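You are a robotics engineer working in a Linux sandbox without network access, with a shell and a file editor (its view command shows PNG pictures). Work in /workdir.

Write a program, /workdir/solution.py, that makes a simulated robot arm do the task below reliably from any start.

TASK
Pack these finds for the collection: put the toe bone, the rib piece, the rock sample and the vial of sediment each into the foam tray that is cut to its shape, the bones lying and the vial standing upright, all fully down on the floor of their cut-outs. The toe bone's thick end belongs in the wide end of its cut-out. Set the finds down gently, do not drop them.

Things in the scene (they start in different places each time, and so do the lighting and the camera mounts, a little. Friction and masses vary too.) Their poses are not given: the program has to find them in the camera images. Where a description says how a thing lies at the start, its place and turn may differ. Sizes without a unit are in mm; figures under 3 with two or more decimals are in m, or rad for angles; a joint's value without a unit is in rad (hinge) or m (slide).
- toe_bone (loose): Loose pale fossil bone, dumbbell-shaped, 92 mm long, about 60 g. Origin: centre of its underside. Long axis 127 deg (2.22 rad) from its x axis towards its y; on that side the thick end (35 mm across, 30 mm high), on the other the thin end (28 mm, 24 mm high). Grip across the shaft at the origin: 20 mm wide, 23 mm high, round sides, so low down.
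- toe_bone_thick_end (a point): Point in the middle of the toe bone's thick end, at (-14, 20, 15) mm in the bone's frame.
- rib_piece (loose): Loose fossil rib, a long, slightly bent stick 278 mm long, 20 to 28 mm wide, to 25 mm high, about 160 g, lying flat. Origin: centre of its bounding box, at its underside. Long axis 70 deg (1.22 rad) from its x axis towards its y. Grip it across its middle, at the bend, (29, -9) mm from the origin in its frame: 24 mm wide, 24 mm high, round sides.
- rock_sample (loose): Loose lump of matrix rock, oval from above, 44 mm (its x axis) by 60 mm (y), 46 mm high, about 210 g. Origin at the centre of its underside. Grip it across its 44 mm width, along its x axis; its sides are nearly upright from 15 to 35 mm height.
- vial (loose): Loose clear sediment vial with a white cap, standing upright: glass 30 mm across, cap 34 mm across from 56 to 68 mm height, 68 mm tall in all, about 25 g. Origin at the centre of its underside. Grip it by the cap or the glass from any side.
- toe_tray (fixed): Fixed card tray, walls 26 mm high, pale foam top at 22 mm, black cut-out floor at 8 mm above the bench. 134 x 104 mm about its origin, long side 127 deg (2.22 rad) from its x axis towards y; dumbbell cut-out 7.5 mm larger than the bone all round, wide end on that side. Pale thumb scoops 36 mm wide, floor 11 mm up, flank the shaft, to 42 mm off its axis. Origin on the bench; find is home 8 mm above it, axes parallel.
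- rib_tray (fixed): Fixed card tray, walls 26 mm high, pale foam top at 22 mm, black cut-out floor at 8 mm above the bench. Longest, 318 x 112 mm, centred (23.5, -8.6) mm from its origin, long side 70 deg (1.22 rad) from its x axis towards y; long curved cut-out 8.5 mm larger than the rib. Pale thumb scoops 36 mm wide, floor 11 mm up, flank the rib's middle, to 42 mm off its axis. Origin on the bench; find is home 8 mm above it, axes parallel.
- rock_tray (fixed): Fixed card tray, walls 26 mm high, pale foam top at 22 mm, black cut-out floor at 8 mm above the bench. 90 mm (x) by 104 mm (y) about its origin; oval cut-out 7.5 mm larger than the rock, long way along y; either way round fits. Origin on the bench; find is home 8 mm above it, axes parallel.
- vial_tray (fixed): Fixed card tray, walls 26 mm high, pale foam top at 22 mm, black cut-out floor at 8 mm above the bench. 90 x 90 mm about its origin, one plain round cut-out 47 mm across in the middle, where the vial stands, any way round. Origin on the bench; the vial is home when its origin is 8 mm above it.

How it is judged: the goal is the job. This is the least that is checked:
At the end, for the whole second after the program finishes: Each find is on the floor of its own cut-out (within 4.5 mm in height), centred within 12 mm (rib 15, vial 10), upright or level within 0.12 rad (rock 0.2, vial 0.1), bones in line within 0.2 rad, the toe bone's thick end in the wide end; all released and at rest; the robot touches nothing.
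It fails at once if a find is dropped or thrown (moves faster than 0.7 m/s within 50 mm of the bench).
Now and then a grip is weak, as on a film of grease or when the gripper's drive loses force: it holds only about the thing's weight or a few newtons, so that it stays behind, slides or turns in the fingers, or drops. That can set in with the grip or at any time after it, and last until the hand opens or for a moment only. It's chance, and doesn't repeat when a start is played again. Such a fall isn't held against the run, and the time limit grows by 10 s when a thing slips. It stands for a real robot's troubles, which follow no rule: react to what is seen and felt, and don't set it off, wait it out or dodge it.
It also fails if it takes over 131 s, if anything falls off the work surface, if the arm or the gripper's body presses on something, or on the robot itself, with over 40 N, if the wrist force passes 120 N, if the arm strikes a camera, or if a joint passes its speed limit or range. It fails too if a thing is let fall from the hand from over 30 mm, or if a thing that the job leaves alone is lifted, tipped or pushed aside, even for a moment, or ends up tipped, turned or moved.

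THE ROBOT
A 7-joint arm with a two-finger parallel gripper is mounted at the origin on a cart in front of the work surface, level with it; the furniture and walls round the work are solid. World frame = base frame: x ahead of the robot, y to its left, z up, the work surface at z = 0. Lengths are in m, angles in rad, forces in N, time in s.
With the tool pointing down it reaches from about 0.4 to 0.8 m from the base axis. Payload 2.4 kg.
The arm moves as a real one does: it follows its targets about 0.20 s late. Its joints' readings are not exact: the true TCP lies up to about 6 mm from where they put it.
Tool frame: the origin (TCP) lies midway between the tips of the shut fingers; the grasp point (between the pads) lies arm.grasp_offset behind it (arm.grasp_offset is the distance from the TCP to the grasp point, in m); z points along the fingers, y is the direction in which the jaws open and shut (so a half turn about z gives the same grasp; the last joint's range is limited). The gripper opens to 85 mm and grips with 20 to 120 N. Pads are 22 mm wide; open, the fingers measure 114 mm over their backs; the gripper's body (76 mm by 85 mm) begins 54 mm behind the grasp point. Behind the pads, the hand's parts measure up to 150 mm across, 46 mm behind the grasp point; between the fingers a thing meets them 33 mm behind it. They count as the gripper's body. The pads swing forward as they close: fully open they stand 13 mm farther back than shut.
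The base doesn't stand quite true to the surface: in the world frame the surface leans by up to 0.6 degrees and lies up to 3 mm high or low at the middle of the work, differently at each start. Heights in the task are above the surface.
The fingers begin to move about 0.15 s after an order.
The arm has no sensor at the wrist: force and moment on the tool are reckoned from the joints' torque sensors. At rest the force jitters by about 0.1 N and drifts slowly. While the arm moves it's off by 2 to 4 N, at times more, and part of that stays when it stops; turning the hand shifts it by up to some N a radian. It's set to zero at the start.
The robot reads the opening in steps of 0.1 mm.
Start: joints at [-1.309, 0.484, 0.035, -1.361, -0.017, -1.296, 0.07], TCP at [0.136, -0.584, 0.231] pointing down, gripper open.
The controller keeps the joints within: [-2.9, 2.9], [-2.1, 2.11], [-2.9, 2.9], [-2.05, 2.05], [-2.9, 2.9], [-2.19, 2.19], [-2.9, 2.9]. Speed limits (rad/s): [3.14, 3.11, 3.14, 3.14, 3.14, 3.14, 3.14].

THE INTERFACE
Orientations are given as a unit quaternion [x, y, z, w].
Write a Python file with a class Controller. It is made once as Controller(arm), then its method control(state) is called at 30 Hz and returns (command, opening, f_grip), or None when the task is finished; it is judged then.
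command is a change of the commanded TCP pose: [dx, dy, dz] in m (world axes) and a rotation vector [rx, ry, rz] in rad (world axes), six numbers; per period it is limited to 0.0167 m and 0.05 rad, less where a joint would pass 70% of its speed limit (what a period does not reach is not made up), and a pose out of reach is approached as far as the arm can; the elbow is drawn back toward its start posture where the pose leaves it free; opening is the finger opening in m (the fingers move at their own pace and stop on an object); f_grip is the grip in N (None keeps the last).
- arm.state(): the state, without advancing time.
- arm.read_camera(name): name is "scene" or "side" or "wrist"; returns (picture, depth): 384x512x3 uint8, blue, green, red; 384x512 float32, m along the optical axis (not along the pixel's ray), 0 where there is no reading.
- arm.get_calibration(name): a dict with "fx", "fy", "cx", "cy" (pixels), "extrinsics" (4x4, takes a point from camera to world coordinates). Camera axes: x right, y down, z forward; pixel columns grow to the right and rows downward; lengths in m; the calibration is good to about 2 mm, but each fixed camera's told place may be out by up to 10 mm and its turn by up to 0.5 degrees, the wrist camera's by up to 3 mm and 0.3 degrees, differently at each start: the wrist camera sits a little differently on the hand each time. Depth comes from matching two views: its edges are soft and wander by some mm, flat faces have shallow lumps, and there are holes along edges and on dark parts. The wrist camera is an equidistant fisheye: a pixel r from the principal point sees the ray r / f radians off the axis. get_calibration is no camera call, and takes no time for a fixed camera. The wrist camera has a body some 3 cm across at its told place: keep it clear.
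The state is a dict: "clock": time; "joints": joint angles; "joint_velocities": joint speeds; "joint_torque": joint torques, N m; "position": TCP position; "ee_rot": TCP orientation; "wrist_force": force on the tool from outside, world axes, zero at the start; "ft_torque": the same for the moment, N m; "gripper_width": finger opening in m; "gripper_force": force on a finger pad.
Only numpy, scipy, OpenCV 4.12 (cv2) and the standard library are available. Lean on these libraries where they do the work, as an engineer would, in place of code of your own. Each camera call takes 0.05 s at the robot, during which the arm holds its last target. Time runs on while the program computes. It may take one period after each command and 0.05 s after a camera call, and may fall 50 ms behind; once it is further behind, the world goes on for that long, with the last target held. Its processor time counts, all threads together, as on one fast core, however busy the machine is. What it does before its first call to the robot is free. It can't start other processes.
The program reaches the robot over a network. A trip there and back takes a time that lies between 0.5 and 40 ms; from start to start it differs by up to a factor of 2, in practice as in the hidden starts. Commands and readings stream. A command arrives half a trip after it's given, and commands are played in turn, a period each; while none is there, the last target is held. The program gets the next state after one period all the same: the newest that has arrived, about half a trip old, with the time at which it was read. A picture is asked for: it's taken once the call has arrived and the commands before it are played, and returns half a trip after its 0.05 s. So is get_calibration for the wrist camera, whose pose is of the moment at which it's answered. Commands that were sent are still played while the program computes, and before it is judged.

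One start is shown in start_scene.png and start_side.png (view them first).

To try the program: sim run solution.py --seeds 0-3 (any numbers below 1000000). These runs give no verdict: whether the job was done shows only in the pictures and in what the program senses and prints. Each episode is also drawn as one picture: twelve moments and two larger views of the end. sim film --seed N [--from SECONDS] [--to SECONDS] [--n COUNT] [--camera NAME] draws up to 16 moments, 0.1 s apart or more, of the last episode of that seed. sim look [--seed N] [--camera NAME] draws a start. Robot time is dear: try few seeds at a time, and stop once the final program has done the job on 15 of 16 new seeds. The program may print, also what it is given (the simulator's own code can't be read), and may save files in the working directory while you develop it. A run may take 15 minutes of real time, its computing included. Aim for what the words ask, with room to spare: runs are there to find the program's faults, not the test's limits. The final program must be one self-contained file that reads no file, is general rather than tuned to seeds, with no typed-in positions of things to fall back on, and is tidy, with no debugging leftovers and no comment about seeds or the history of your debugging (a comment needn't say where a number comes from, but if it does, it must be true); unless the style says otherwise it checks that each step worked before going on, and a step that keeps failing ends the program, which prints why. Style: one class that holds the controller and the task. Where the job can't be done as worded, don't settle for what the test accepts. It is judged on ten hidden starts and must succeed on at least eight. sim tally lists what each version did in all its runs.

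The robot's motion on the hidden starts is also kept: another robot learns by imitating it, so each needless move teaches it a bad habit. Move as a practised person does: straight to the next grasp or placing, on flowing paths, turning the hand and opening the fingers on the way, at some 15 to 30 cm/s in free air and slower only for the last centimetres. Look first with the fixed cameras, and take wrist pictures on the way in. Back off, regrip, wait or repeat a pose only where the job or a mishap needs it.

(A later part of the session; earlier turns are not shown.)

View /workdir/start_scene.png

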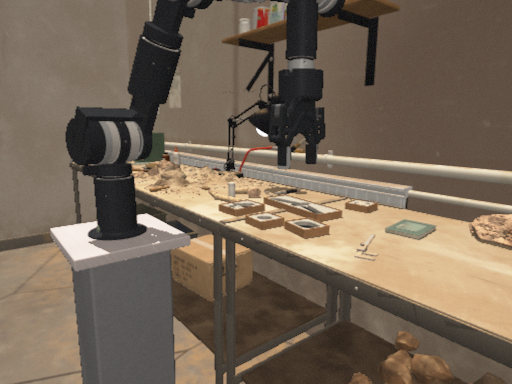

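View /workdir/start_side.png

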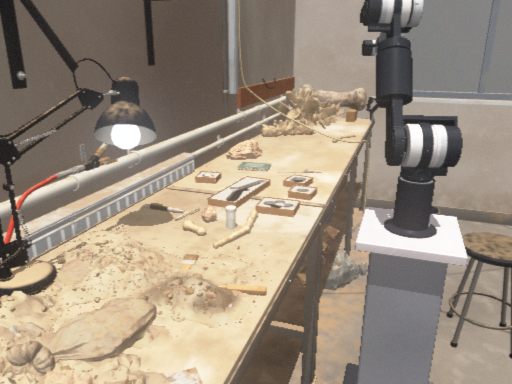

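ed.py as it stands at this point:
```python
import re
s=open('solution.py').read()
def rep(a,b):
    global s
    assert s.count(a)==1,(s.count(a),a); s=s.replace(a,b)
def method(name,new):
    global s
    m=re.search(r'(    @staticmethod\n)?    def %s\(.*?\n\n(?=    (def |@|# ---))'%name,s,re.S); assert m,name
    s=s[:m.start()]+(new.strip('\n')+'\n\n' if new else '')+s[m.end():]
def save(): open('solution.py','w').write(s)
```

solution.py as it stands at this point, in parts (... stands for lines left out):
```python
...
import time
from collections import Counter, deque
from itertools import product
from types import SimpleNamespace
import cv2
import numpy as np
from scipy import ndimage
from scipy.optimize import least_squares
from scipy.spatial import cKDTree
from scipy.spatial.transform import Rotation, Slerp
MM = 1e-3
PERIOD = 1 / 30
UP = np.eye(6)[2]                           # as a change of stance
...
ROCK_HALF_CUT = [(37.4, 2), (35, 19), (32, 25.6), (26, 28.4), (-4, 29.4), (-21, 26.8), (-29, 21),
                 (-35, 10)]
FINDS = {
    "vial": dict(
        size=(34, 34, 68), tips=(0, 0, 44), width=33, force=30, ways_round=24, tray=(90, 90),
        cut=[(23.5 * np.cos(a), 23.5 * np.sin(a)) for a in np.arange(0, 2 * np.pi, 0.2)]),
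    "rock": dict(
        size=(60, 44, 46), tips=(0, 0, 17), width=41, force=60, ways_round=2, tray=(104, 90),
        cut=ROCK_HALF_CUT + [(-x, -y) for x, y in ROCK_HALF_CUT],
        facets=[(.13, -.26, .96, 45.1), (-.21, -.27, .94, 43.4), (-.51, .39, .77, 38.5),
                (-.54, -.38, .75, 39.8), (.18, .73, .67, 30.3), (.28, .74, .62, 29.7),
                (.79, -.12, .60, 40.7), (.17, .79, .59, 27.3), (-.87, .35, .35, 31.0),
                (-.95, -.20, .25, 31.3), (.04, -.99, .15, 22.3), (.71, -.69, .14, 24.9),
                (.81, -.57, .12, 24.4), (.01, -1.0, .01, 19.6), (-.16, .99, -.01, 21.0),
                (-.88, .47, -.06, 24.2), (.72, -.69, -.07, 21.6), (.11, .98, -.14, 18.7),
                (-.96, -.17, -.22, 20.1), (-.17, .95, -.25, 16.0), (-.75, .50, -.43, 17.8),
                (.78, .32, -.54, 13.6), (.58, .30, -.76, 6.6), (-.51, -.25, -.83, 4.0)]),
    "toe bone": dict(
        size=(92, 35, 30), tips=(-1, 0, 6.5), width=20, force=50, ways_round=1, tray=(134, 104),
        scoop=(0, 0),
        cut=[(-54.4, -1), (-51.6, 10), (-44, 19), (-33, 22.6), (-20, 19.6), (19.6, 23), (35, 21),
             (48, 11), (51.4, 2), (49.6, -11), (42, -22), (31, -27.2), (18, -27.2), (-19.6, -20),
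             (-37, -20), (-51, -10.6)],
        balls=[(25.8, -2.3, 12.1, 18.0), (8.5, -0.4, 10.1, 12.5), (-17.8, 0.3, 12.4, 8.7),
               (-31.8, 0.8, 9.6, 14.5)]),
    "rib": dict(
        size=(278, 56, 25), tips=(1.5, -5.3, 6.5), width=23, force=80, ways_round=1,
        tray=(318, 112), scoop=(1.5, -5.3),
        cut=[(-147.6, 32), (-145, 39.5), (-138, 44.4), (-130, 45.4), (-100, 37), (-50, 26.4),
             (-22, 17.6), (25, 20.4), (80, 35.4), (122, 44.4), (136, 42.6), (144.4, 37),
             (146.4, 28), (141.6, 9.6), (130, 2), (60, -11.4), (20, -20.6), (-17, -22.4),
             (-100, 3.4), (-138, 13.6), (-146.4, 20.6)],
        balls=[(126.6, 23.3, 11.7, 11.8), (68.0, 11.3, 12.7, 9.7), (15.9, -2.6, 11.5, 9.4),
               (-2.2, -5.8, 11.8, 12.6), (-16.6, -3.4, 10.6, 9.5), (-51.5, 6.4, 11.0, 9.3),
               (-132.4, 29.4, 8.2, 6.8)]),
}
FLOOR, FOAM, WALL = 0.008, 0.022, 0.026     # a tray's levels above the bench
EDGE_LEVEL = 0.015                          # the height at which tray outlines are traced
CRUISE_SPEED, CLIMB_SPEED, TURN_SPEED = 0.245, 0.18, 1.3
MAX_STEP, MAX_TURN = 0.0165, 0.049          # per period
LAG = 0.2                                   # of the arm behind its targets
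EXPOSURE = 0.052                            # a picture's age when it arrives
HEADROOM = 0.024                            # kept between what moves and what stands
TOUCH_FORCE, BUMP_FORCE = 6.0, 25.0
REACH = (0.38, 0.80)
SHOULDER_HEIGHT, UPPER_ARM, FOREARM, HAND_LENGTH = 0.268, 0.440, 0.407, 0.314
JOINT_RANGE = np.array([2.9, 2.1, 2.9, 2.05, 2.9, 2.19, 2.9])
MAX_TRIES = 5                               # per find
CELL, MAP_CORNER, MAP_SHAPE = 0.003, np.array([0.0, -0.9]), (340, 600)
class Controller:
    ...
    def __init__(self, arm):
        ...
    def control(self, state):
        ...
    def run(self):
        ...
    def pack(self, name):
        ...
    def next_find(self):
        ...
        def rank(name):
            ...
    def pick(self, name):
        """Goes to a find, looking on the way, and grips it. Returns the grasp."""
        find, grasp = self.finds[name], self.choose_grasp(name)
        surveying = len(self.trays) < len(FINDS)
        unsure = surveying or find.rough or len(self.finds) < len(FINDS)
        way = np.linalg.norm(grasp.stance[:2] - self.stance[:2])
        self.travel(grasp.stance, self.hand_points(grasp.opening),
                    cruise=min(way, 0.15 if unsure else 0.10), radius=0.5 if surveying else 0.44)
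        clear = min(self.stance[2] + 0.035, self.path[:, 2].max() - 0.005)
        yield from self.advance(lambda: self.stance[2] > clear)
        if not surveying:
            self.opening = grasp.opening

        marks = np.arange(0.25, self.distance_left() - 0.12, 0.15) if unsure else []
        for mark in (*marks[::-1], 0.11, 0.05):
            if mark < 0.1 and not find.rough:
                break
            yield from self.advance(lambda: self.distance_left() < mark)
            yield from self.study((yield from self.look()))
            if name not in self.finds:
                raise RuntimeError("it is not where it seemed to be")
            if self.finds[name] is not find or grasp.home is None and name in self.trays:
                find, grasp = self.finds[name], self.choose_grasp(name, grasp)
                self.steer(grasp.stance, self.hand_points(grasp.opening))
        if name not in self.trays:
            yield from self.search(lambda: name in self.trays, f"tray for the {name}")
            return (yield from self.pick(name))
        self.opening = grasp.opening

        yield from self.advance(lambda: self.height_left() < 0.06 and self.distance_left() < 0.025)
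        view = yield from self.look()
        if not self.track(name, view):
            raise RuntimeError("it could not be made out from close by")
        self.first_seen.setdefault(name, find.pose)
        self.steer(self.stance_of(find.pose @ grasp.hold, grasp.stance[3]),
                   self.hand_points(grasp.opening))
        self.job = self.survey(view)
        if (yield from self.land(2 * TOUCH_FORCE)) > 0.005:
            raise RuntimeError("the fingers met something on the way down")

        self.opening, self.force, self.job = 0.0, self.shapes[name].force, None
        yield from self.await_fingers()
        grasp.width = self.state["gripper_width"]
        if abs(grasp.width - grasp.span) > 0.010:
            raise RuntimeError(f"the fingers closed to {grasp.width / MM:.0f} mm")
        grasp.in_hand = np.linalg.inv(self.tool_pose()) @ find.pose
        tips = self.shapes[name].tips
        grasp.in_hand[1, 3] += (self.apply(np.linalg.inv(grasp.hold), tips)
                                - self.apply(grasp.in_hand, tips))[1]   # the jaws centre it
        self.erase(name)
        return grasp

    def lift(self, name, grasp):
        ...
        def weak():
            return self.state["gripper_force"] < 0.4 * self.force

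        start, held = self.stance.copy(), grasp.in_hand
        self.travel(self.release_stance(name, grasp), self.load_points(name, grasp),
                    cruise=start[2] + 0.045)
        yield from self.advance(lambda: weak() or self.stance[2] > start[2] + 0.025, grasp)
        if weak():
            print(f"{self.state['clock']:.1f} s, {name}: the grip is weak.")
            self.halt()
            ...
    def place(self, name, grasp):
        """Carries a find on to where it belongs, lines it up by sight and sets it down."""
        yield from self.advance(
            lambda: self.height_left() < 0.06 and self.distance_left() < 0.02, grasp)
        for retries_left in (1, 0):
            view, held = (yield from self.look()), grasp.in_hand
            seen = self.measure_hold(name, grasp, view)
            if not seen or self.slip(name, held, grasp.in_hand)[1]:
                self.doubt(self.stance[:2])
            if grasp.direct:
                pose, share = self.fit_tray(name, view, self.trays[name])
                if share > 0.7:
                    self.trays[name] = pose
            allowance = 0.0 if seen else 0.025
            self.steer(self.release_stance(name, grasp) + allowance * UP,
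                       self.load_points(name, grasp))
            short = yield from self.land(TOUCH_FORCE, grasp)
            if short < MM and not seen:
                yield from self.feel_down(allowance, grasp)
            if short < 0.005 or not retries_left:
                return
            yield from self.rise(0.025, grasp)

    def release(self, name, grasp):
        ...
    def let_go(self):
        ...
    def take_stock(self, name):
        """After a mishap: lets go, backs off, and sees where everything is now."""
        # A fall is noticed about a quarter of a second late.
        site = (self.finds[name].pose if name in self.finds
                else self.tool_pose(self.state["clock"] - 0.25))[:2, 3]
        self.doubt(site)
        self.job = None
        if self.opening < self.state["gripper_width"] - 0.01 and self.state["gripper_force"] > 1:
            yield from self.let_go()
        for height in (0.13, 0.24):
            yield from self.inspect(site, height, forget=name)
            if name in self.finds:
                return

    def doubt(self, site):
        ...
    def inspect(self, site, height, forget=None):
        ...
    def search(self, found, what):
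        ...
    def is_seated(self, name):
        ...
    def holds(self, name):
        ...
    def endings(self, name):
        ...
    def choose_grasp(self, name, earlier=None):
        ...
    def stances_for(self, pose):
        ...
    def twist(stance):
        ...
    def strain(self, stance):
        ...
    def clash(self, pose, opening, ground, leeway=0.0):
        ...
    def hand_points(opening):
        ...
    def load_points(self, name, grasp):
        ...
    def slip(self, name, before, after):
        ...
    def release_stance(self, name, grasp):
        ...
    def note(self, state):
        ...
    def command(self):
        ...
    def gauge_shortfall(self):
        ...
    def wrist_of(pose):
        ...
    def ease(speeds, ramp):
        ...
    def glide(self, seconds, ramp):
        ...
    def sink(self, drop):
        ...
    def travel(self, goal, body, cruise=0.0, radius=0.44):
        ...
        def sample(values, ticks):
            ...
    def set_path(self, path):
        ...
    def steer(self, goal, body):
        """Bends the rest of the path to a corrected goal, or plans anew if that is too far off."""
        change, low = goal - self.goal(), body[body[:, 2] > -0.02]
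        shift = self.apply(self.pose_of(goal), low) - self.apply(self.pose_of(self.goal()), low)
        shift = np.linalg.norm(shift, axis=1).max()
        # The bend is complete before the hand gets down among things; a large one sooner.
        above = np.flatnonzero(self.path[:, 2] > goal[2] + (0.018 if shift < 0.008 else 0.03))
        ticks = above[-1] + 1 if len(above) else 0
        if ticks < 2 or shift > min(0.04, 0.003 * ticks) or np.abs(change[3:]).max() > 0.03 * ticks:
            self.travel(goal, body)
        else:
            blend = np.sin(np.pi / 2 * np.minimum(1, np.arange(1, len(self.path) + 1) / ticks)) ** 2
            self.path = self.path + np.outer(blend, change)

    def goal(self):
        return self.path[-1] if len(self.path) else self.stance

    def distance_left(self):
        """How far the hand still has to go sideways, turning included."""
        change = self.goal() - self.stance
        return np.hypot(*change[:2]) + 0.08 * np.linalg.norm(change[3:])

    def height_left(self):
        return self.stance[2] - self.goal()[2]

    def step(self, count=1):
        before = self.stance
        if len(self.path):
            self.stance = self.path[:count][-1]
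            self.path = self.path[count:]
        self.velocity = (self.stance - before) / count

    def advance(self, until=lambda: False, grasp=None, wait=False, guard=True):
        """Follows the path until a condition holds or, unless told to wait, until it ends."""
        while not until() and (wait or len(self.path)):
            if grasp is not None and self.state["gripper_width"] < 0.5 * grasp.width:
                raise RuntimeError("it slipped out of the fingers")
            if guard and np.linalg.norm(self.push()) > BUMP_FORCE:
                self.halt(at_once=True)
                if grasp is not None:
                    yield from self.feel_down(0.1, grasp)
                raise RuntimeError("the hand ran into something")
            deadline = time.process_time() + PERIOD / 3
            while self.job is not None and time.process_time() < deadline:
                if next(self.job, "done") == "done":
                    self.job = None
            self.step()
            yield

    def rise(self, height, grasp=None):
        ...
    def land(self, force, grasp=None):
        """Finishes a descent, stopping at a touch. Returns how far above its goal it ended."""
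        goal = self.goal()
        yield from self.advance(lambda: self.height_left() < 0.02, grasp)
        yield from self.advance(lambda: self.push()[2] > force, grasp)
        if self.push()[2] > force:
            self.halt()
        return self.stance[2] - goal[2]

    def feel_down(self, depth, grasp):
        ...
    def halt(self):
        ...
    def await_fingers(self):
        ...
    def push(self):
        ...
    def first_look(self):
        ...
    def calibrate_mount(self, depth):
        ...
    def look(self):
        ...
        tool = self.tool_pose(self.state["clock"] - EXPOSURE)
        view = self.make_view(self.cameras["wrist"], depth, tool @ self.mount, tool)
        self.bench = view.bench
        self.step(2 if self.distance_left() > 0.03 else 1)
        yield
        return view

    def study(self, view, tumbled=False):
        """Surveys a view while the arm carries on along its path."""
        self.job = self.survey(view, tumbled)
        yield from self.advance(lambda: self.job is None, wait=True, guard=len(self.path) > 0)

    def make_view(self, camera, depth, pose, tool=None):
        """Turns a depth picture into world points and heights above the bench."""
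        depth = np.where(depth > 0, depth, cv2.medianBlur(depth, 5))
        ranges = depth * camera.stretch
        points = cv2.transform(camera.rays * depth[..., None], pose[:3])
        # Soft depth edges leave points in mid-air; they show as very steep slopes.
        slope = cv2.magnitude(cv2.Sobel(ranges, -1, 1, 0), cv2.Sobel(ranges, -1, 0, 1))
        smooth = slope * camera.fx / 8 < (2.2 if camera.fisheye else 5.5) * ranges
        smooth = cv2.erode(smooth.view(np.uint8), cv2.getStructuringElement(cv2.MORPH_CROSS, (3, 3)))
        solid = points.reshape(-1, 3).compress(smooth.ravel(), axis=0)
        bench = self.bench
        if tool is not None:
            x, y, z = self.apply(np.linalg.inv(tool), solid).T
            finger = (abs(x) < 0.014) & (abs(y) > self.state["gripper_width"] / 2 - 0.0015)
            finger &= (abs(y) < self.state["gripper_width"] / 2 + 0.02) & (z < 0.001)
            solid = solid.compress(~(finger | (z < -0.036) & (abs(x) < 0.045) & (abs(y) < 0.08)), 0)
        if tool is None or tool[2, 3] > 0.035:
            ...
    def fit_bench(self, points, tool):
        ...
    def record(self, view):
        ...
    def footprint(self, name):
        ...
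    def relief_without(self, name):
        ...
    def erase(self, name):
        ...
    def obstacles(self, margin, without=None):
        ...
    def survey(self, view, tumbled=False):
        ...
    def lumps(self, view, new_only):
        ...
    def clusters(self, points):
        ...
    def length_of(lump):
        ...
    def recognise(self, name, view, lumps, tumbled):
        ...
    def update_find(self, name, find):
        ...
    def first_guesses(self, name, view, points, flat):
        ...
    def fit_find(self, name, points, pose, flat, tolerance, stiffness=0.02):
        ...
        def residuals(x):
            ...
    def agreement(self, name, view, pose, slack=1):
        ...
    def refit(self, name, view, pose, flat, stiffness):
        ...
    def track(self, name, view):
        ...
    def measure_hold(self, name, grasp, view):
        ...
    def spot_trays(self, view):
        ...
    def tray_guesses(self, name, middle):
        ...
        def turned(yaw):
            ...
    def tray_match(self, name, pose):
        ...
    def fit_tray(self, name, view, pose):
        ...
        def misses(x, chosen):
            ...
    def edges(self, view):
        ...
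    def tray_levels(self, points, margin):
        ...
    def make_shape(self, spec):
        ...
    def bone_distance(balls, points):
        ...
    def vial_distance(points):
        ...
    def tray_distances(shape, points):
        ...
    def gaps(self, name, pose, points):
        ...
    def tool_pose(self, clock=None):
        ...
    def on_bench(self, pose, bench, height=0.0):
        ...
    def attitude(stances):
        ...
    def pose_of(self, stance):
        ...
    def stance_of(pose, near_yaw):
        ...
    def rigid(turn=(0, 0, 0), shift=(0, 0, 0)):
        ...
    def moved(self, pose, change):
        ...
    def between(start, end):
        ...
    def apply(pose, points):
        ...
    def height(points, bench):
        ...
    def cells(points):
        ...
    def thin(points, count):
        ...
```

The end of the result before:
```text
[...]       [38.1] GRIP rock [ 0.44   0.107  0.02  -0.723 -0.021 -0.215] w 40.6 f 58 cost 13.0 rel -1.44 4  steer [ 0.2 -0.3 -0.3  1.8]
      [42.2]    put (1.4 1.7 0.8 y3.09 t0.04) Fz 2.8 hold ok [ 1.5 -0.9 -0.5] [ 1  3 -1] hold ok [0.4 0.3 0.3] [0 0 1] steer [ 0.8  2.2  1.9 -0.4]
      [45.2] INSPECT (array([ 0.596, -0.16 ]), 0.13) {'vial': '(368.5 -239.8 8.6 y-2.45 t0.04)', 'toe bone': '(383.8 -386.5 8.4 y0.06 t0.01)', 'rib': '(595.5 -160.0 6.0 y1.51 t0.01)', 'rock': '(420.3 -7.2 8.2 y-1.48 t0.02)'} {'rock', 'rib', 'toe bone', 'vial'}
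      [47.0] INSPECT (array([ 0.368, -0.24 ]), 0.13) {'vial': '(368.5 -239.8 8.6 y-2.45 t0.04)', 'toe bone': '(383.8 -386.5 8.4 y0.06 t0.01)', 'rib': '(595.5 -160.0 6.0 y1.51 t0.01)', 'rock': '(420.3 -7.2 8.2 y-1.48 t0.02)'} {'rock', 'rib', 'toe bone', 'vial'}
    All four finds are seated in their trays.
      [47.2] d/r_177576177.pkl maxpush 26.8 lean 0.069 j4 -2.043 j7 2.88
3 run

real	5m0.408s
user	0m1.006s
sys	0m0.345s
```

```bash
cd /workdir; cat > e7.py <<'E'
from ed import *
method('study','''
    def study(self, view, tumbled=False):
        """Surveys a view while the arm carries on, though not into its last descent."""
        self.job = self.survey(view, tumbled)
        yield from self.advance(lambda: self.job is None or self.nearly_there())
        while self.job is not None:
            self.work()
            self.velocity = np.zeros(6)
            yield

    def work(self):
        """Spends part of a period on the picture in hand."""
        deadline = time.process_time() + PERIOD / 3
        while self.job is not None and time.process_time() < deadline:
            if next(self.job, "done") == "done":
                self.job = None
''')
rep('''            deadline = time.process_time() + PERIOD / 3
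            while self.job is not None and time.process_time() < deadline:
                if next(self.job, "done") == "done":
                    self.job = None
''','''            self.work()
''')
rep("grasp=None, wait=False, guard=True","grasp=None, guard=True")
rep("until a condition holds or, unless told to wait, until it ends.","until a condition holds or it ends, watching the grip and the force.")
rep("(wait or len(self.path))","len(self.path)")
rep("self.advance(lambda: self.height_left() < 0.06 and self.distance_left() < 0.025)","self.advance(self.nearly_there)")
rep('''self.advance(
            lambda: self.height_left() < 0.06 and self.distance_left() < 0.02, grasp)''',"self.advance(self.nearly_there, grasp)")
rep('''    def step(self''','''    def nearly_there(self):
        return self.height_left() < 0.06 and self.distance_left() < 0.022

    def step(self''')
rep("self.halt(at_once=True)","self.halt()")
rep("setdefault(name, find.pose)","setdefault(name, self.on_bench(find.pose, self.bench))")
method('doubt','''
    def doubt(self, culprit, site):
        """Marks the packed finds that a mishap may have reached as needing another look."""
        for name in self.packed:
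            reach = 0.1 + (self.shapes[name].size[0] + self.shapes[culprit].size[0]) / 2
            if np.linalg.norm(self.finds[name].pose[:2, 3] - site) < reach:
                self.doubted.add(name)
''')
rep("self.doubt(site)","self.doubt(name, site)");rep("self.doubt(self.stance[:2])","self.doubt(name, self.stance[:2])")
save()
E
python3 e7.py; awk 'length>100{print FILENAME":"FNR": "length}' solution.py | wc -l; sed -n 60,345p solution.py
```

```bash
cd /workdir; sed -n 470,830p solution.py
```

```text
11
             (-100, 3.4), (-138, 13.6), (-146.4, 20.6)],
        balls=[(126.6, 23.3, 11.7, 11.8), (68.0, 11.3, 12.7, 9.7), (15.9, -2.6, 11.5, 9.4),
               (-2.2, -5.8, 11.8, 12.6), (-16.6, -3.4, 10.6, 9.5), (-51.5, 6.4, 11.0, 9.3),
               (-132.4, 29.4, 8.2, 6.8)]),
}
FLOOR, FOAM, WALL = 0.008, 0.022, 0.026     # a tray's levels above the bench
EDGE_LEVEL = 0.015                          # the height at which tray outlines are traced

CRUISE_SPEED, CLIMB_SPEED, TURN_SPEED = 0.245, 0.18, 1.3
MAX_STEP, MAX_TURN = 0.0165, 0.049          # per period
LAG = 0.2                                   # of the arm behind its targets
EXPOSURE = 0.052                            # a picture's age when it arrives
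HEADROOM = 0.024                            # kept between what moves and what stands
TOUCH_FORCE, BUMP_FORCE = 6.0, 25.0
REACH = (0.38, 0.80)
SHOULDER_HEIGHT, UPPER_ARM, FOREARM, HAND_LENGTH = 0.268, 0.440, 0.407, 0.314
JOINT_RANGE = np.array([2.9, 2.1, 2.9, 2.05, 2.9, 2.19, 2.9])
MAX_TRIES = 5                               # per find

CELL, MAP_CORNER, MAP_SHAPE = 0.003, np.array([0.0, -0.9]), (340, 600)


class Controller:
    """Runs the task as a generator that yields once per control period."""

    def __init__(self, arm):
        cv2.setNumThreads(1)
        self.shapes = {name: self.make_shape(spec) for name, spec in FINDS.items()}
        self.arm = arm
        self.state = None
        self.history = deque(maxlen=30)     # recent states
        self.force_bias = np.zeros(3)
        self.cameras = {}
        self.mount = None                   # the wrist camera in the tool frame
        self.bench = np.zeros(3)            # z = a x + b y + c
        self.relief = np.full(MAP_SHAPE, np.nan, np.float32)    # heights above the bench
        self.overhead = None                # what hangs over the bench, as a k-d tree
        # Per find: its pose, whether it lies flat on the bench, and as "rough" the fixed camera
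        # that saw it, until the wrist camera has.
        self.finds = {}
        self.trays = {}                     # the pose that each find has when it is home
        self.packed = set()
        self.doubted = set()                # packed finds that a mishap may have disturbed
        self.first_seen = {}                # where each find lay before it was touched
        self.job = None                     # picture work, done in slices while the arm moves
        self.stance = self.sent = None      # the stance wanted and the pose commanded
        self.velocity = np.zeros(6)         # of the stance, per period
        self.path = np.zeros((0, 6))
        self.sent_log = deque(maxlen=20)    # (clock, pose commanded)
        self.shortfall = np.zeros(6)        # commanded motion that was lost at joint limits
        self.limit_clock = -np.inf          # when a joint was last at a limit
        self.lean = 0.0
        self.opening, self.force = 0.085, 40.0
        self.script = self.run()

    def control(self, state):
        self.note(state)
        try:
            next(self.script)
        except StopIteration:
            return None
        return self.command(), self.opening, self.force

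    # ------------------------------------------------------------------ the task

    def run(self):
        self.first_look()
        tries = Counter()
        try:
            while len(self.packed) < len(FINDS):
                name = self.next_find()
                tries[name] += 1
                if tries[name] > MAX_TRIES:
                    raise LookupError(f"the {name} is not in its tray after {MAX_TRIES} tries")
                try:
                    yield from self.pack(name)
                except RuntimeError as trouble:
                    print(f"{self.state['clock']:.1f} s, {name}: {trouble}.")
                    yield from self.take_stock(name)
        except LookupError as reason:
            print(f"Giving up: {reason}.")
            return
        yield from self.rise(max(0.0, 0.09 - self.stance[2]))
        print("All four finds are seated in their trays.")

    def pack(self, name):
        """One try at a find. Raises RuntimeError if it has to be looked for afresh."""
        if name not in self.finds:
            yield from self.search(lambda: name in self.finds, name)
        if name not in self.packed:
            grasp = yield from self.pick(name)
            if (yield from self.lift(name, grasp)):
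                yield from self.place(name, grasp)
            yield from self.release(name, grasp)
        while len(self.packed) == len(FINDS) and self.doubted:
            yield from self.inspect(self.finds[self.doubted.pop()].pose[:2, 3], 0.13)

    def next_find(self):
        """One that was begun, else the vial, as it is easily knocked over, else the nearest."""
        def rank(name):
            way = (np.linalg.norm(self.finds[name].pose[:2, 3] - self.stance[:2])
                   if name in self.finds else np.inf)
            return name not in self.first_seen, way == np.inf, name != "vial", way

        return min((name for name in FINDS if name not in self.packed), key=rank)

    def pick(self, name):
        """Goes to a find, looking on the way, and grips it. Returns the grasp."""
        find, grasp = self.finds[name], self.choose_grasp(name)
        surveying = len(self.trays) < len(FINDS)
        unsure = surveying or find.rough or len(self.finds) < len(FINDS)
        way = np.linalg.norm(grasp.stance[:2] - self.stance[:2])
        self.travel(grasp.stance, self.hand_points(grasp.opening),
                    cruise=min(way, 0.15 if unsure else 0.10), radius=0.5 if surveying else 0.44)
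        clear = min(self.stance[2] + 0.035, self.path[:, 2].max() - 0.005)
        yield from self.advance(lambda: self.stance[2] > clear)
        if not surveying:
            self.opening = grasp.opening

        marks = np.arange(0.25, self.distance_left() - 0.12, 0.15) if unsure else []
        for mark in (*marks[::-1], 0.11, 0.05):
            if mark < 0.1 and not find.rough:
                break
            yield from self.advance(lambda: self.distance_left() < mark)
            yield from self.study((yield from self.look()))
            if name not in self.finds:
                raise RuntimeError("it is not where it seemed to be")
            if self.finds[name] is not find or grasp.home is None and name in self.trays:
                find, grasp = self.finds[name], self.choose_grasp(name, grasp)
                self.steer(grasp.stance, self.hand_points(grasp.opening))
        if name not in self.trays:
            yield from self.search(lambda: name in self.trays, f"tray for the {name}")
            return (yield from self.pick(name))
        self.opening = grasp.opening

        yield from self.advance(self.nearly_there)
        view = yield from self.look()
        if not self.track(name, view):
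            raise RuntimeError("it could not be made out from close by")
        self.first_seen.setdefault(name, self.on_bench(find.pose, self.bench))
        self.steer(self.stance_of(find.pose @ grasp.hold, grasp.stance[3]),
                   self.hand_points(grasp.opening))
        self.job = self.survey(view)
        if (yield from self.land(2 * TOUCH_FORCE)) > 0.005:
            raise RuntimeError("the fingers met something on the way down")

        self.opening, self.force, self.job = 0.0, self.shapes[name].force, None
        yield from self.await_fingers()
        grasp.width = self.state["gripper_width"]
        if abs(grasp.width - grasp.span) > 0.010:
            raise RuntimeError(f"the fingers closed to {grasp.width / MM:.0f} mm")
        grasp.in_hand = np.linalg.inv(self.tool_pose()) @ find.pose
        tips = self.shapes[name].tips
        grasp.in_hand[1, 3] += (self.apply(np.linalg.inv(grasp.hold), tips)
                                - self.apply(grasp.in_hand, tips))[1]   # the jaws centre it
        self.erase(name)
        return grasp

    def lift(self, name, grasp):
        """Sets off with a find. Returns False, with the find put back, if the grip is poor."""
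        def weak():
            return self.state["gripper_force"] < 0.4 * self.force

        start, held = self.stance.copy(), grasp.in_hand
        self.travel(self.release_stance(name, grasp), self.load_points(name, grasp),
                    cruise=start[2] + 0.045)
        yield from self.advance(lambda: weak() or self.stance[2] > start[2] + 0.025, grasp)
        if weak():
            print(f"{self.state['clock']:.1f} s, {name}: the grip is weak.")
            self.halt()
            self.travel(start, self.load_points(name, grasp))
            yield from self.land(2 * TOUCH_FORCE, grasp)
            grasp.direct = False
            return False

        yield from self.advance(lambda: self.state["position"][2] > start[2] + 0.02, grasp)
        seen = self.measure_hold(name, grasp, (yield from self.look()))
        slide, slipped = self.slip(name, held, grasp.in_hand)
        if seen and not slipped and not weak():
            return True
        if not seen and weak() and self.state["gripper_width"] < grasp.width - 0.004:
            raise RuntimeError("it stayed behind")
        print(f"{self.state['clock']:.1f} s, {name}: it is slipping in the fingers.")
        self.travel(start + (slide if seen else 0.035) * UP, self.load_points(name, grasp))
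        if (yield from self.land(TOUCH_FORCE, grasp)) < MM and not seen:
            yield from self.feel_down(0.035, grasp)
        grasp.direct = False
        return False

    def place(self, name, grasp):
        """Carries a find on to where it belongs, lines it up by sight and sets it down."""
        yield from self.advance(self.nearly_there, grasp)
        for retries_left in (1, 0):
            view, held = (yield from self.look()), grasp.in_hand
            seen = self.measure_hold(name, grasp, view)
            if not seen or self.slip(name, held, grasp.in_hand)[1]:
                self.doubt(name, self.stance[:2])
            if grasp.direct:
                pose, share = self.fit_tray(name, view, self.trays[name])
                if share > 0.7:
                    self.trays[name] = pose
            allowance = 0.0 if seen else 0.025
            self.steer(self.release_stance(name, grasp) + allowance * UP,
                       self.load_points(name, grasp))
            short = yield from self.land(TOUCH_FORCE, grasp)
            if short < MM and not seen:
                yield from self.feel_down(allowance, grasp)
            if short < 0.005 or not retries_left:
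                return
            yield from self.rise(0.025, grasp)

    def release(self, name, grasp):
        """Lets go of a find and sees how it lies."""
        yield from self.let_go()
        pose = self.tool_pose() @ grasp.in_hand
        rests = [(self.on_bench(pose, self.bench, FLOOR), False) if grasp.direct else
                 (self.on_bench(pose, self.bench), True), (pose, False)]
        view = yield from self.look()
        for rest, flat in rests:
            self.finds[name] = SimpleNamespace(pose=rest, flat=flat, rough=None)
            if self.track(name, view):
                break
        else:
            raise RuntimeError("it moved when it was let go")
        self.record(view)
        if self.is_seated(name):
            self.packed.add(name)
        elif grasp.direct:
            raise RuntimeError("it does not sit properly in its cut-out")

    def let_go(self):
        self.opening = min(0.085, max(self.opening, self.state["gripper_width"] + 0.015))
        yield from self.await_fingers()

    def take_stock(self, name):
        """After a mishap: lets go, backs off, and sees where everything is now."""
        # A fall is noticed about a quarter of a second late.
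        site = (self.finds[name].pose if name in self.finds
                else self.tool_pose(self.state["clock"] - 0.25))[:2, 3]
        self.doubt(name, site)
        self.job = None
        if self.opening < self.state["gripper_width"] - 0.01 and self.state["gripper_force"] > 1:
            yield from self.let_go()
        for height in (0.13, 0.24):
            yield from self.inspect(site, height, forget=name)
            if name in self.finds:
                return

    def doubt(self, culprit, site):
        """Marks the packed finds that a mishap may have reached as needing another look."""
        for name in self.packed:
            reach = 0.1 + (self.shapes[name].size[0] + self.shapes[culprit].size[0]) / 2
            if np.linalg.norm(self.finds[name].pose[:2, 3] - site) < reach:
                self.doubted.add(name)

    def inspect(self, site, height, forget=None):
        """Brings the camera over a place on the bench and studies what is there."""
        bearing = np.arctan2(site[1], site[0])
        yaw = np.clip(self.stance[3], bearing - 2.4, bearing + 2.4)
        spot = site - 0.045 * np.array([np.cos(yaw), np.sin(yaw)])
        spot *= np.clip(np.hypot(*spot), 0.44, 0.8 - 0.8 * height) / np.hypot(*spot)
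        self.travel(np.array([*spot, height, yaw, 0, 0]), self.hand_points(0.085))
        yield from self.advance(lambda: self.stance[2] > 0.085, guard=False)
        self.opening = 0.085
        yield from self.advance(guard=False)
        yield from self.await_fingers()
        if forget in self.finds:
            self.erase(forget)
        yield from self.study((yield from self.look()), tumbled=bool(self.first_seen))

    def search(self, found, what):
        """Looks over the reachable bench, from near to far, until found() holds."""
        here = np.arctan2(self.stance[1], self.stance[0])
        for bearing in sorted((-0.6, 0.0, 0.6), key=lambda b: abs(b - here)):
            for radius in (0.5, 0.65):
                yield from self.inspect(radius * np.array([np.cos(bearing), np.sin(bearing)]), 0.24)
                if found():
                    return
        raise LookupError(f"the {what} is nowhere to be seen")

    def is_seated(self, name):
        """Whether a find is level, centred, in line and down on its cut-out's floor."""
        if name not in self.trays:
            return False
        shape = self.shapes[name]
        relative = np.linalg.inv(self.trays[name]) @ self.finds[name].pose
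```

```text
        depth = np.max(ground[self.cells(points)] - self.height(points, self.bench)) - leeway
        upper = self.apply(pose, np.array([self.mount[:3, 3], [0, 0, -0.2], [0, 0, -HAND_LENGTH]]))
        room = self.overhead.query(np.vstack([upper, upper + [0, 0, 0.08]]),
                                   distance_upper_bound=0.1)[0] - [0.04, 0.06, 0.08] * 2
        return 2000 * max(0, depth) + 400 * max(0, -room.min())

    @staticmethod
    def hand_points(opening):
        """Points on the hand's leading faces, in the tool frame."""
        half, back = opening / MM / 2, 13 * (opening / 0.085) ** 2.8
        rows = [(11, half, -back), (11, half + 7, -back), (11, half + 15, -back - 22),
                (18, half + 24, -back - 44), (18, min(75, half + 46), -65),
                (38, 0, -73), (38, 22, -73), (38, 43, -73)]
        points = [(i * x, j * y, z) for x, y, z in rows for i in (-1, 0, 1) for j in (-1, 1)]
        points += [(x, y, -122) for x in (55, 85) for y in (-16, 16)]
        return np.array(points) * MM

    def load_points(self, name, grasp):
        """Points on the hand and on the find in it, in the tool frame."""
        return np.vstack([self.hand_points(grasp.width),
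                          self.apply(grasp.in_hand, self.shapes[name].skin[::4])])

    def slip(self, name, before, after):
        """How far a find has slid toward the fingertips, and whether it has really slipped."""
        tips = self.shapes[name].tips
        slide = max(0.0, (self.apply(after, tips) - self.apply(before, tips))[2])
        swung = after[:3, 2] @ before[:3, 2] < np.cos(0.08 if name == "rib" else 0.25)
        return slide, slide > 0.004 or swung

    def release_stance(self, name, grasp):
        """Where the hand must be for the find, as it sits in the fingers, to be home."""
        home = self.trays[name] @ grasp.home if grasp.direct else grasp.home
        planned, exact = home @ grasp.hold, home @ np.linalg.inv(grasp.in_hand)
        # A find that has swung far in the fingers is levelled by the floor, not by the hand.
        swing = Rotation.from_matrix(planned[:3, :3].T @ exact[:3, :3]).as_rotvec()[1]
        exact = exact @ self.rigid([0, np.clip(swing, -0.3, 0.3) - swing, 0])
        return self.stance_of(exact, grasp.release_yaw)

    # ------------------------------------------------------------------ motion

    def note(self, state):
        self.state = state
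        if not self.history or state["clock"] > self.history[-1]["clock"]:
            self.history.append(state)
        self.force_bias += 0.04 * (state["wrist_force"] - self.force_bias)
        joints = np.abs(state["joints"])
        if (np.any(joints > JOINT_RANGE - 0.005) or joints[3] < 0.3
                or np.abs(state["joint_velocities"]).max() > 1.9):
            self.limit_clock = state["clock"]

    def command(self):
        """The step from the commanded pose to the wanted stance."""
        pose = self.pose_of(self.stance)
        # Near the base the elbow cannot fold far enough, so the wrist leans outward a little.
        shortest = 0.446 + 0.083 * np.sin(self.state["joints"][2])
        needed = np.clip((shortest - np.linalg.norm(self.wrist_of(pose))) / HAND_LENGTH, 0, 0.3)
        self.lean += 0.3 * (needed - self.lean)
        lean = self.lean * np.array([-pose[1, 3], pose[0, 3], 0]) / np.hypot(*pose[:2, 3])
        self.gauge_shortfall()
        pose = self.moved(self.moved(pose, [0, 0, 0, *lean]), self.shortfall)
        step = self.between(self.sent, pose)
        step[:3] /= max(1, np.linalg.norm(step[:3]) / MAX_STEP)
        step[3:] /= max(1, np.linalg.norm(step[3:]) / MAX_TURN)
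        self.sent = self.moved(self.sent, step)
        self.sent_log.append((self.state["clock"], self.sent))
        return step

    def gauge_shortfall(self):
        """After a joint was at a limit, learns how much of the commanded motion was lost."""
        clock = self.state["clock"]
        if clock - self.limit_clock < 4:
            tool = self.tool_pose()
            gaps = np.array([self.between(tool, pose) - self.shortfall
                             for then, pose in self.sent_log if abs(clock - then - LAG) < 0.07])
            if len(gaps) and np.linalg.norm(self.push()) < TOUCH_FORCE:
                # Only what cannot be put down to the arm's lag counts.
                self.shortfall += 0.3 * np.clip(0, gaps.min(axis=0) - MM, gaps.max(axis=0) + MM)

    @staticmethod
    def wrist_of(pose):
        """The wrist's place, from the shoulder, at a tool pose."""
        return pose[:3, 3] - HAND_LENGTH * pose[:3, 2] - [0, 0, SHOULDER_HEIGHT]

    @staticmethod
    def ease(speeds, ramp):
        """Progress from 0 to 1, per period, for a speed profile smoothed over `ramp` seconds."""
        progress = np.cumsum(np.convolve(speeds, np.hanning(int(ramp / PERIOD) + 3)[1:-1]))
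        return progress / progress[-1]

    def glide(self, seconds, ramp):
        """Progress at an even pace with soft ends."""
        return self.ease(np.ones(int(seconds / PERIOD) + 1), min(ramp, 0.2 + seconds))

    def sink(self, drop):
        """Progress of a descent that slows down over its last centimetres."""
        speeds = [0.015]
        while sum(speeds) * PERIOD < drop:
            speeds.append(min(CLIMB_SPEED, 0.015 + 4 * sum(speeds) * PERIOD))
        return self.ease(speeds[::-1], 0.25)

    def travel(self, goal, body, cruise=0.0, radius=0.44):
        """Plans one flowing move, up, across and down, that keeps the body points clear."""
        start, change = self.stance, goal - self.stance
        share = np.linspace(0, 1, 50)
        line = start + np.outer(share, change)

        # Bow outward where the straight line passes too near the base.
        arch, radii = 4 * share * (1 - share), np.hypot(line[:, 0], line[:, 1])
        wanted = np.minimum(radius, radii[0] + share * (radii[-1] - radii[0]))
        bow = max(0.0, np.max((wanted - radii) / np.maximum(arch, 0.5)))
        line[:, :2] *= (1 + bow * arch / radii)[:, None]
        steps = np.diff(line, axis=0, prepend=line[:1])
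        times = np.cumsum(np.maximum(np.linalg.norm(steps[:, :2], axis=1) / CRUISE_SPEED,
                                     np.linalg.norm(steps[:, 3:] * [1, 2, 2], axis=1) / TURN_SPEED))
        along = self.glide(times[-1], 0.5)
        across = np.column_stack([np.interp(along * times[-1], times, row) for row in line.T])

        # The lowest TCP height that is safe at each point of the way.
        turned = np.einsum("nij,mj->nmi", self.attitude(across).as_matrix(), body)
        swept = turned + across[:, None, :3]
        lowest = across[:, 2] + HEADROOM + np.max(
            self.obstacles(0.012)[self.cells(swept)] - self.height(swept, self.bench), axis=1)
        gone = np.abs(swept - swept[0])[..., :2].max(axis=(1, 2)) > 0.001
        to_go = np.abs(swept - swept[-1])[..., :2].max(axis=(1, 2)) > 0.003
        top = max(start[2], goal[2], cruise, np.max(lowest[gone & to_go], initial=-1) + 0.002)
        rise = (top - start[2]) * self.glide((top - start[2]) / CLIMB_SPEED, 0.35)
        fall = (top - goal[2]) * self.sink(top - goal[2])

        def sample(values, ticks):
            return np.interp(ticks, np.arange(len(values)), values, left=0)

        ticks, lowest = np.arange(len(along)), np.where(gone & to_go, lowest, -1)
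        delay = next(d for d in range(len(rise) + 1)
                     if np.all(start[2] + sample(rise, ticks + d) >= lowest))
        early = max(len(along) - 4 - np.searchsorted(fall, fall[-1] - 0.04), len(rise) - 5 - delay)
        down = next(d for d in range(early, max(early, len(along)) + 1)
                    if np.all(top - sample(fall, ticks - d) >= lowest)) + delay
        ticks = np.arange(max(delay + len(along), down + len(fall), len(rise)))
        path = np.vstack([start, across])[np.clip(ticks - delay + 1, 0, len(along))]
        path[:, 2] = start[2] + sample(rise, ticks) - sample(fall, ticks - down)
        self.set_path(path)

    def set_path(self, path):
        """Starts on a new path, letting the present velocity die away smoothly."""
        ticks = np.arange(1, len(path) + 1)
        fade = ticks * np.clip(1 - ticks / min(len(path), 14), 0, 1) ** 2
        self.path = path + np.outer(fade, self.velocity)

    def steer(self, goal, body):
        """Bends the rest of the path to a corrected goal, or plans anew if that is too far off."""
        change, low = goal - self.goal(), body[body[:, 2] > -0.02]
        shift = self.apply(self.pose_of(goal), low) - self.apply(self.pose_of(self.goal()), low)
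        shift = np.linalg.norm(shift, axis=1).max()
        # The bend is complete before the hand gets down among things; a large one sooner.
        above = np.flatnonzero(self.path[:, 2] > goal[2] + (0.018 if shift < 0.008 else 0.03))
        ticks = above[-1] + 1 if len(above) else 0
        if ticks < 2 or shift > min(0.04, 0.003 * ticks) or np.abs(change[3:]).max() > 0.03 * ticks:
            self.travel(goal, body)
        else:
            blend = np.sin(np.pi / 2 * np.minimum(1, np.arange(1, len(self.path) + 1) / ticks)) ** 2
            self.path = self.path + np.outer(blend, change)

    def goal(self):
        return self.path[-1] if len(self.path) else self.stance

    def distance_left(self):
        """How far the hand still has to go sideways, turning included."""
        change = self.goal() - self.stance
        return np.hypot(*change[:2]) + 0.08 * np.linalg.norm(change[3:])

    def height_left(self):
        return self.stance[2] - self.goal()[2]

    def nearly_there(self):
        return self.height_left() < 0.06 and self.distance_left() < 0.022

    def step(self, count=1):
        before = self.stance
        if len(self.path):
            self.stance = self.path[:count][-1]
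            self.path = self.path[count:]
        self.velocity = (self.stance - before) / count

    def advance(self, until=lambda: False, grasp=None, guard=True):
        """Follows the path until a condition holds or it ends, watching the grip and the force."""
        while not until() and len(self.path):
            if grasp is not None and self.state["gripper_width"] < 0.5 * grasp.width:
                raise RuntimeError("it slipped out of the fingers")
            if guard and np.linalg.norm(self.push()) > BUMP_FORCE:
                self.halt()
                if grasp is not None:
                    yield from self.feel_down(0.1, grasp)
                raise RuntimeError("the hand ran into something")
            self.work()
            self.step()
            yield

    def rise(self, height, grasp=None):
        self.set_path(self.stance + np.outer(height * self.glide(height / CLIMB_SPEED, 0.35), UP))
        yield from self.advance(grasp=grasp, guard=False)

    def land(self, force, grasp=None):
        """Finishes a descent, stopping at a touch. Returns how far above its goal it ended."""
        goal = self.goal()
        yield from self.advance(lambda: self.height_left() < 0.02, grasp)
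        yield from self.advance(lambda: self.push()[2] > force, grasp)
        if self.push()[2] > force:
            self.halt()
        return self.stance[2] - goal[2]

    def feel_down(self, depth, grasp):
        """Lowers the hand slowly until it touches something."""
        self.set_path(self.stance - np.outer(depth * self.glide(depth / 0.02, 0.2), UP))
        yield from self.advance(lambda: self.push()[2] > TOUCH_FORCE, grasp, guard=False)
        if len(self.path):
            self.halt()

    def halt(self):
        """Stops where the arm is, taking back what it has not done yet."""
        here = self.stance_of(self.tool_pose(), self.stance[3])
        self.stance = np.concatenate([here[:4], self.stance[4:]])
        self.path, self.velocity = self.path[:0], np.zeros(6)

    def await_fingers(self):
        """Waits until the fingers have reached their opening or stand firm on something."""
        self.velocity = np.zeros(6)
        for tick in range(45):
            yield
            if self.push()[2] > 2 * TOUCH_FORCE:
                self.stance = self.stance + 0.0002 * UP
            widths = [state["gripper_width"] for state in list(self.history)[-3:]]
            if abs(widths[-1] - self.opening) < 0.003 or (tick > 8 and np.ptp(widths) < 0.0003):
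                return

    def push(self):
        """The force on the hand, less its slow drift."""
        return self.state["wrist_force"] - self.force_bias

    # ------------------------------------------------------------------ pictures

    def first_look(self):
        """Calibrates the wrist camera and finds the finds roughly with the fixed cameras."""
        for name in ("side", "scene", "wrist"):
            camera = SimpleNamespace(**self.arm.get_calibration(name), fisheye=name == "wrist")
            rows, columns = np.mgrid[:384, :512]
            x, y = (columns - camera.cx) / camera.fx, (rows - camera.cy) / camera.fy
            angle = np.hypot(x, y) + 1e-9
            scale = np.tan(angle) / angle if camera.fisheye else 1.0
            camera.rays = np.dstack([x * scale, y * scale, np.ones_like(x)]).astype(np.float32)
            camera.stretch = np.linalg.norm(camera.rays, axis=2)
            self.cameras[name] = camera
        self.note(self.arm.state())
        self.mount = np.linalg.inv(self.tool_pose()) @ self.cameras["wrist"].extrinsics
        self.calibrate_mount(self.arm.read_camera("wrist")[1])

        high = [np.full((1, 3), 9.0)]
        for name in ("side", "scene"):
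            camera = self.cameras[name]
            view = self.make_view(camera, self.arm.read_camera(name)[1], camera.extrinsics)
            high.append(view.solid[(view.solid[:, 2] > 0.15) & (view.solid[:, 0] > 0.5)
                                   & (view.solid[:, 0] < 0.9)][::5])
            if len(self.finds) < len(FINDS):
                deque(self.survey(view), maxlen=0)
        self.overhead = cKDTree(np.vstack(high))
        self.note(self.arm.state())
        self.sent = self.tool_pose()
        self.stance = self.stances_for(self.sent)[0]

    def calibrate_mount(self, depth):
        """Shifts the wrist camera's told place so that the open pads appear where they are."""
        points = cv2.transform(self.cameras["wrist"].rays * depth[..., None], self.mount[:3]) / MM
        normals = np.cross(cv2.Sobel(points, -1, 0, 1), cv2.Sobel(points, -1, 1, 0))
        x, y, z = np.moveaxis(points, 2, 0)
        on_pad = (ndimage.minimum_filter(depth, 3) > 0) & (abs(x) < 17) & (abs(abs(y) - 45) < 10)
        on_pad &= (z > -57) & (z < -15)
        points, normals = points[on_pad], normals[on_pad]
        normals /= np.linalg.norm(normals, axis=1, keepdims=True)
        half = self.state["gripper_width"] / MM / 2
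        back = -13.2 - 2 * self.arm.grasp_offset / MM
        for axis, faces in enumerate(([(1, 11)], [(1, -half), (-1, half)], [(-1, back)])):
            errors = np.concatenate([points[side * normals[:, axis] > 0.85, axis] - place
                                     for side, place in faces])
            errors = errors[abs(errors) < 5]
            if len(errors) > 12:
                self.mount[axis, 3] -= np.median(errors) * MM

    def look(self):
        """Takes a wrist picture. The target is held meanwhile, so it is sent a little ahead."""
        if len(self.path) and self.distance_left() > 0.03:
            self.step(2)
            yield
        depth = self.arm.read_camera("wrist")[1]
        self.note(self.arm.state())
        tool = self.tool_pose(self.state["clock"] - EXPOSURE)
        view = self.make_view(self.cameras["wrist"], depth, tool @ self.mount, tool)
        self.bench = view.bench
        self.step(2 if self.distance_left() > 0.03 else 1)
        yield
        return view

    def study(self, view, tumbled=False):
        """Surveys a view while the arm carries on, though not into its last descent."""
        self.job = self.survey(view, tumbled)
        yield from self.advance(lambda: self.job is None or self.nearly_there())
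        while self.job is not None:
            self.work()
            self.velocity = np.zeros(6)
            yield

    def work(self):
        """Spends part of a period on the picture in hand."""
        deadline = time.process_time() + PERIOD / 3
        while self.job is not None and time.process_time() < deadline:
            if next(self.job, "done") == "done":
                self.job = None

    def make_view(self, camera, depth, pose, tool=None):
        """Turns a depth picture into world points and heights above the bench."""
        depth = np.where(depth > 0, depth, cv2.medianBlur(depth, 5))
        ranges = depth * camera.stretch
        points = cv2.transform(camera.rays * depth[..., None], pose[:3])
        # Soft depth edges leave points in mid-air; they show as very steep slopes.
        slope = cv2.magnitude(cv2.Sobel(ranges, -1, 1, 0), cv2.Sobel(ranges, -1, 0, 1))
        smooth = slope * camera.fx / 8 < (2.2 if camera.fisheye else 5.5) * ranges
        smooth = cv2.erode(smooth.view(np.uint8), cv2.getStructuringElement(cv2.MORPH_CROSS, (3, 3)))
        solid = points.reshape(-1, 3).compress(smooth.ravel(), axis=0)
        bench = self.bench
        if tool is not None:
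            x, y, z = self.apply(np.linalg.inv(tool), solid).T
            finger = (abs(x) < 0.014) & (abs(y) > self.state["gripper_width"] / 2 - 0.0015)
            finger &= (abs(y) < self.state["gripper_width"] / 2 + 0.02) & (z < 0.001)
            solid = solid.compress(~(finger | (z < -0.036) & (abs(x) < 0.045) & (abs(y) < 0.08)), 0)
        if tool is None or tool[2, 3] > 0.035:
            bench = self.fit_bench(solid[::17], tool)
        return SimpleNamespace(
            camera=camera, pose=pose, tool=tool, ranges=ranges, points=points, bench=bench,
            solid=solid, heights=self.height(solid, bench), edges=None,
            tolerance=0.003 if camera.fisheye else 0.008)

    def fit_bench(self, points, tool):
        """The plane of the bench: near the hand, or for a fixed camera within the arm's reach."""
        middle, span = ([0.5, 0.0], 0.42) if tool is None else (tool[:2, 3], 0.35)
        points = points[(abs(points[:, 2]) < (0.04 if tool is None else 0.016))
                        & (np.linalg.norm(points[:, :2] - middle, axis=1) < span)]
        if len(points) < 150:
            return self.bench
        plane = self.bench + [0, 0, np.percentile(self.height(points, self.bench), 30)]
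        design = np.column_stack([points[:, :2], np.ones(len(points))])
        for band in (12, 8, 5, 4, 3) if tool is None else (5, 3.5, 2.5, 1.5, 1.5):
            near = abs(self.height(points, plane)) < band * MM
            plane = np.linalg.lstsq(design[near], points[near, 2], rcond=None)[0]
        return plane

    def record(self, view):
        """Enters a view in the relief map."""
        near = np.abs(view.solid[:, :2] - view.pose[:2, 3]).max(axis=1) < 0.36
        near &= (view.heights < 0.12) & (view.heights > -0.01)
        tops = np.full(self.relief.size, -1, np.float32)
        cells = np.ravel_multi_index(self.cells(view.solid.compress(near, axis=0)), MAP_SHAPE)
        np.maximum.at(tops, cells, view.heights[near].astype(np.float32))
        np.copyto(self.relief, tops.reshape(MAP_SHAPE), where=tops.reshape(MAP_SHAPE) > -1)
```

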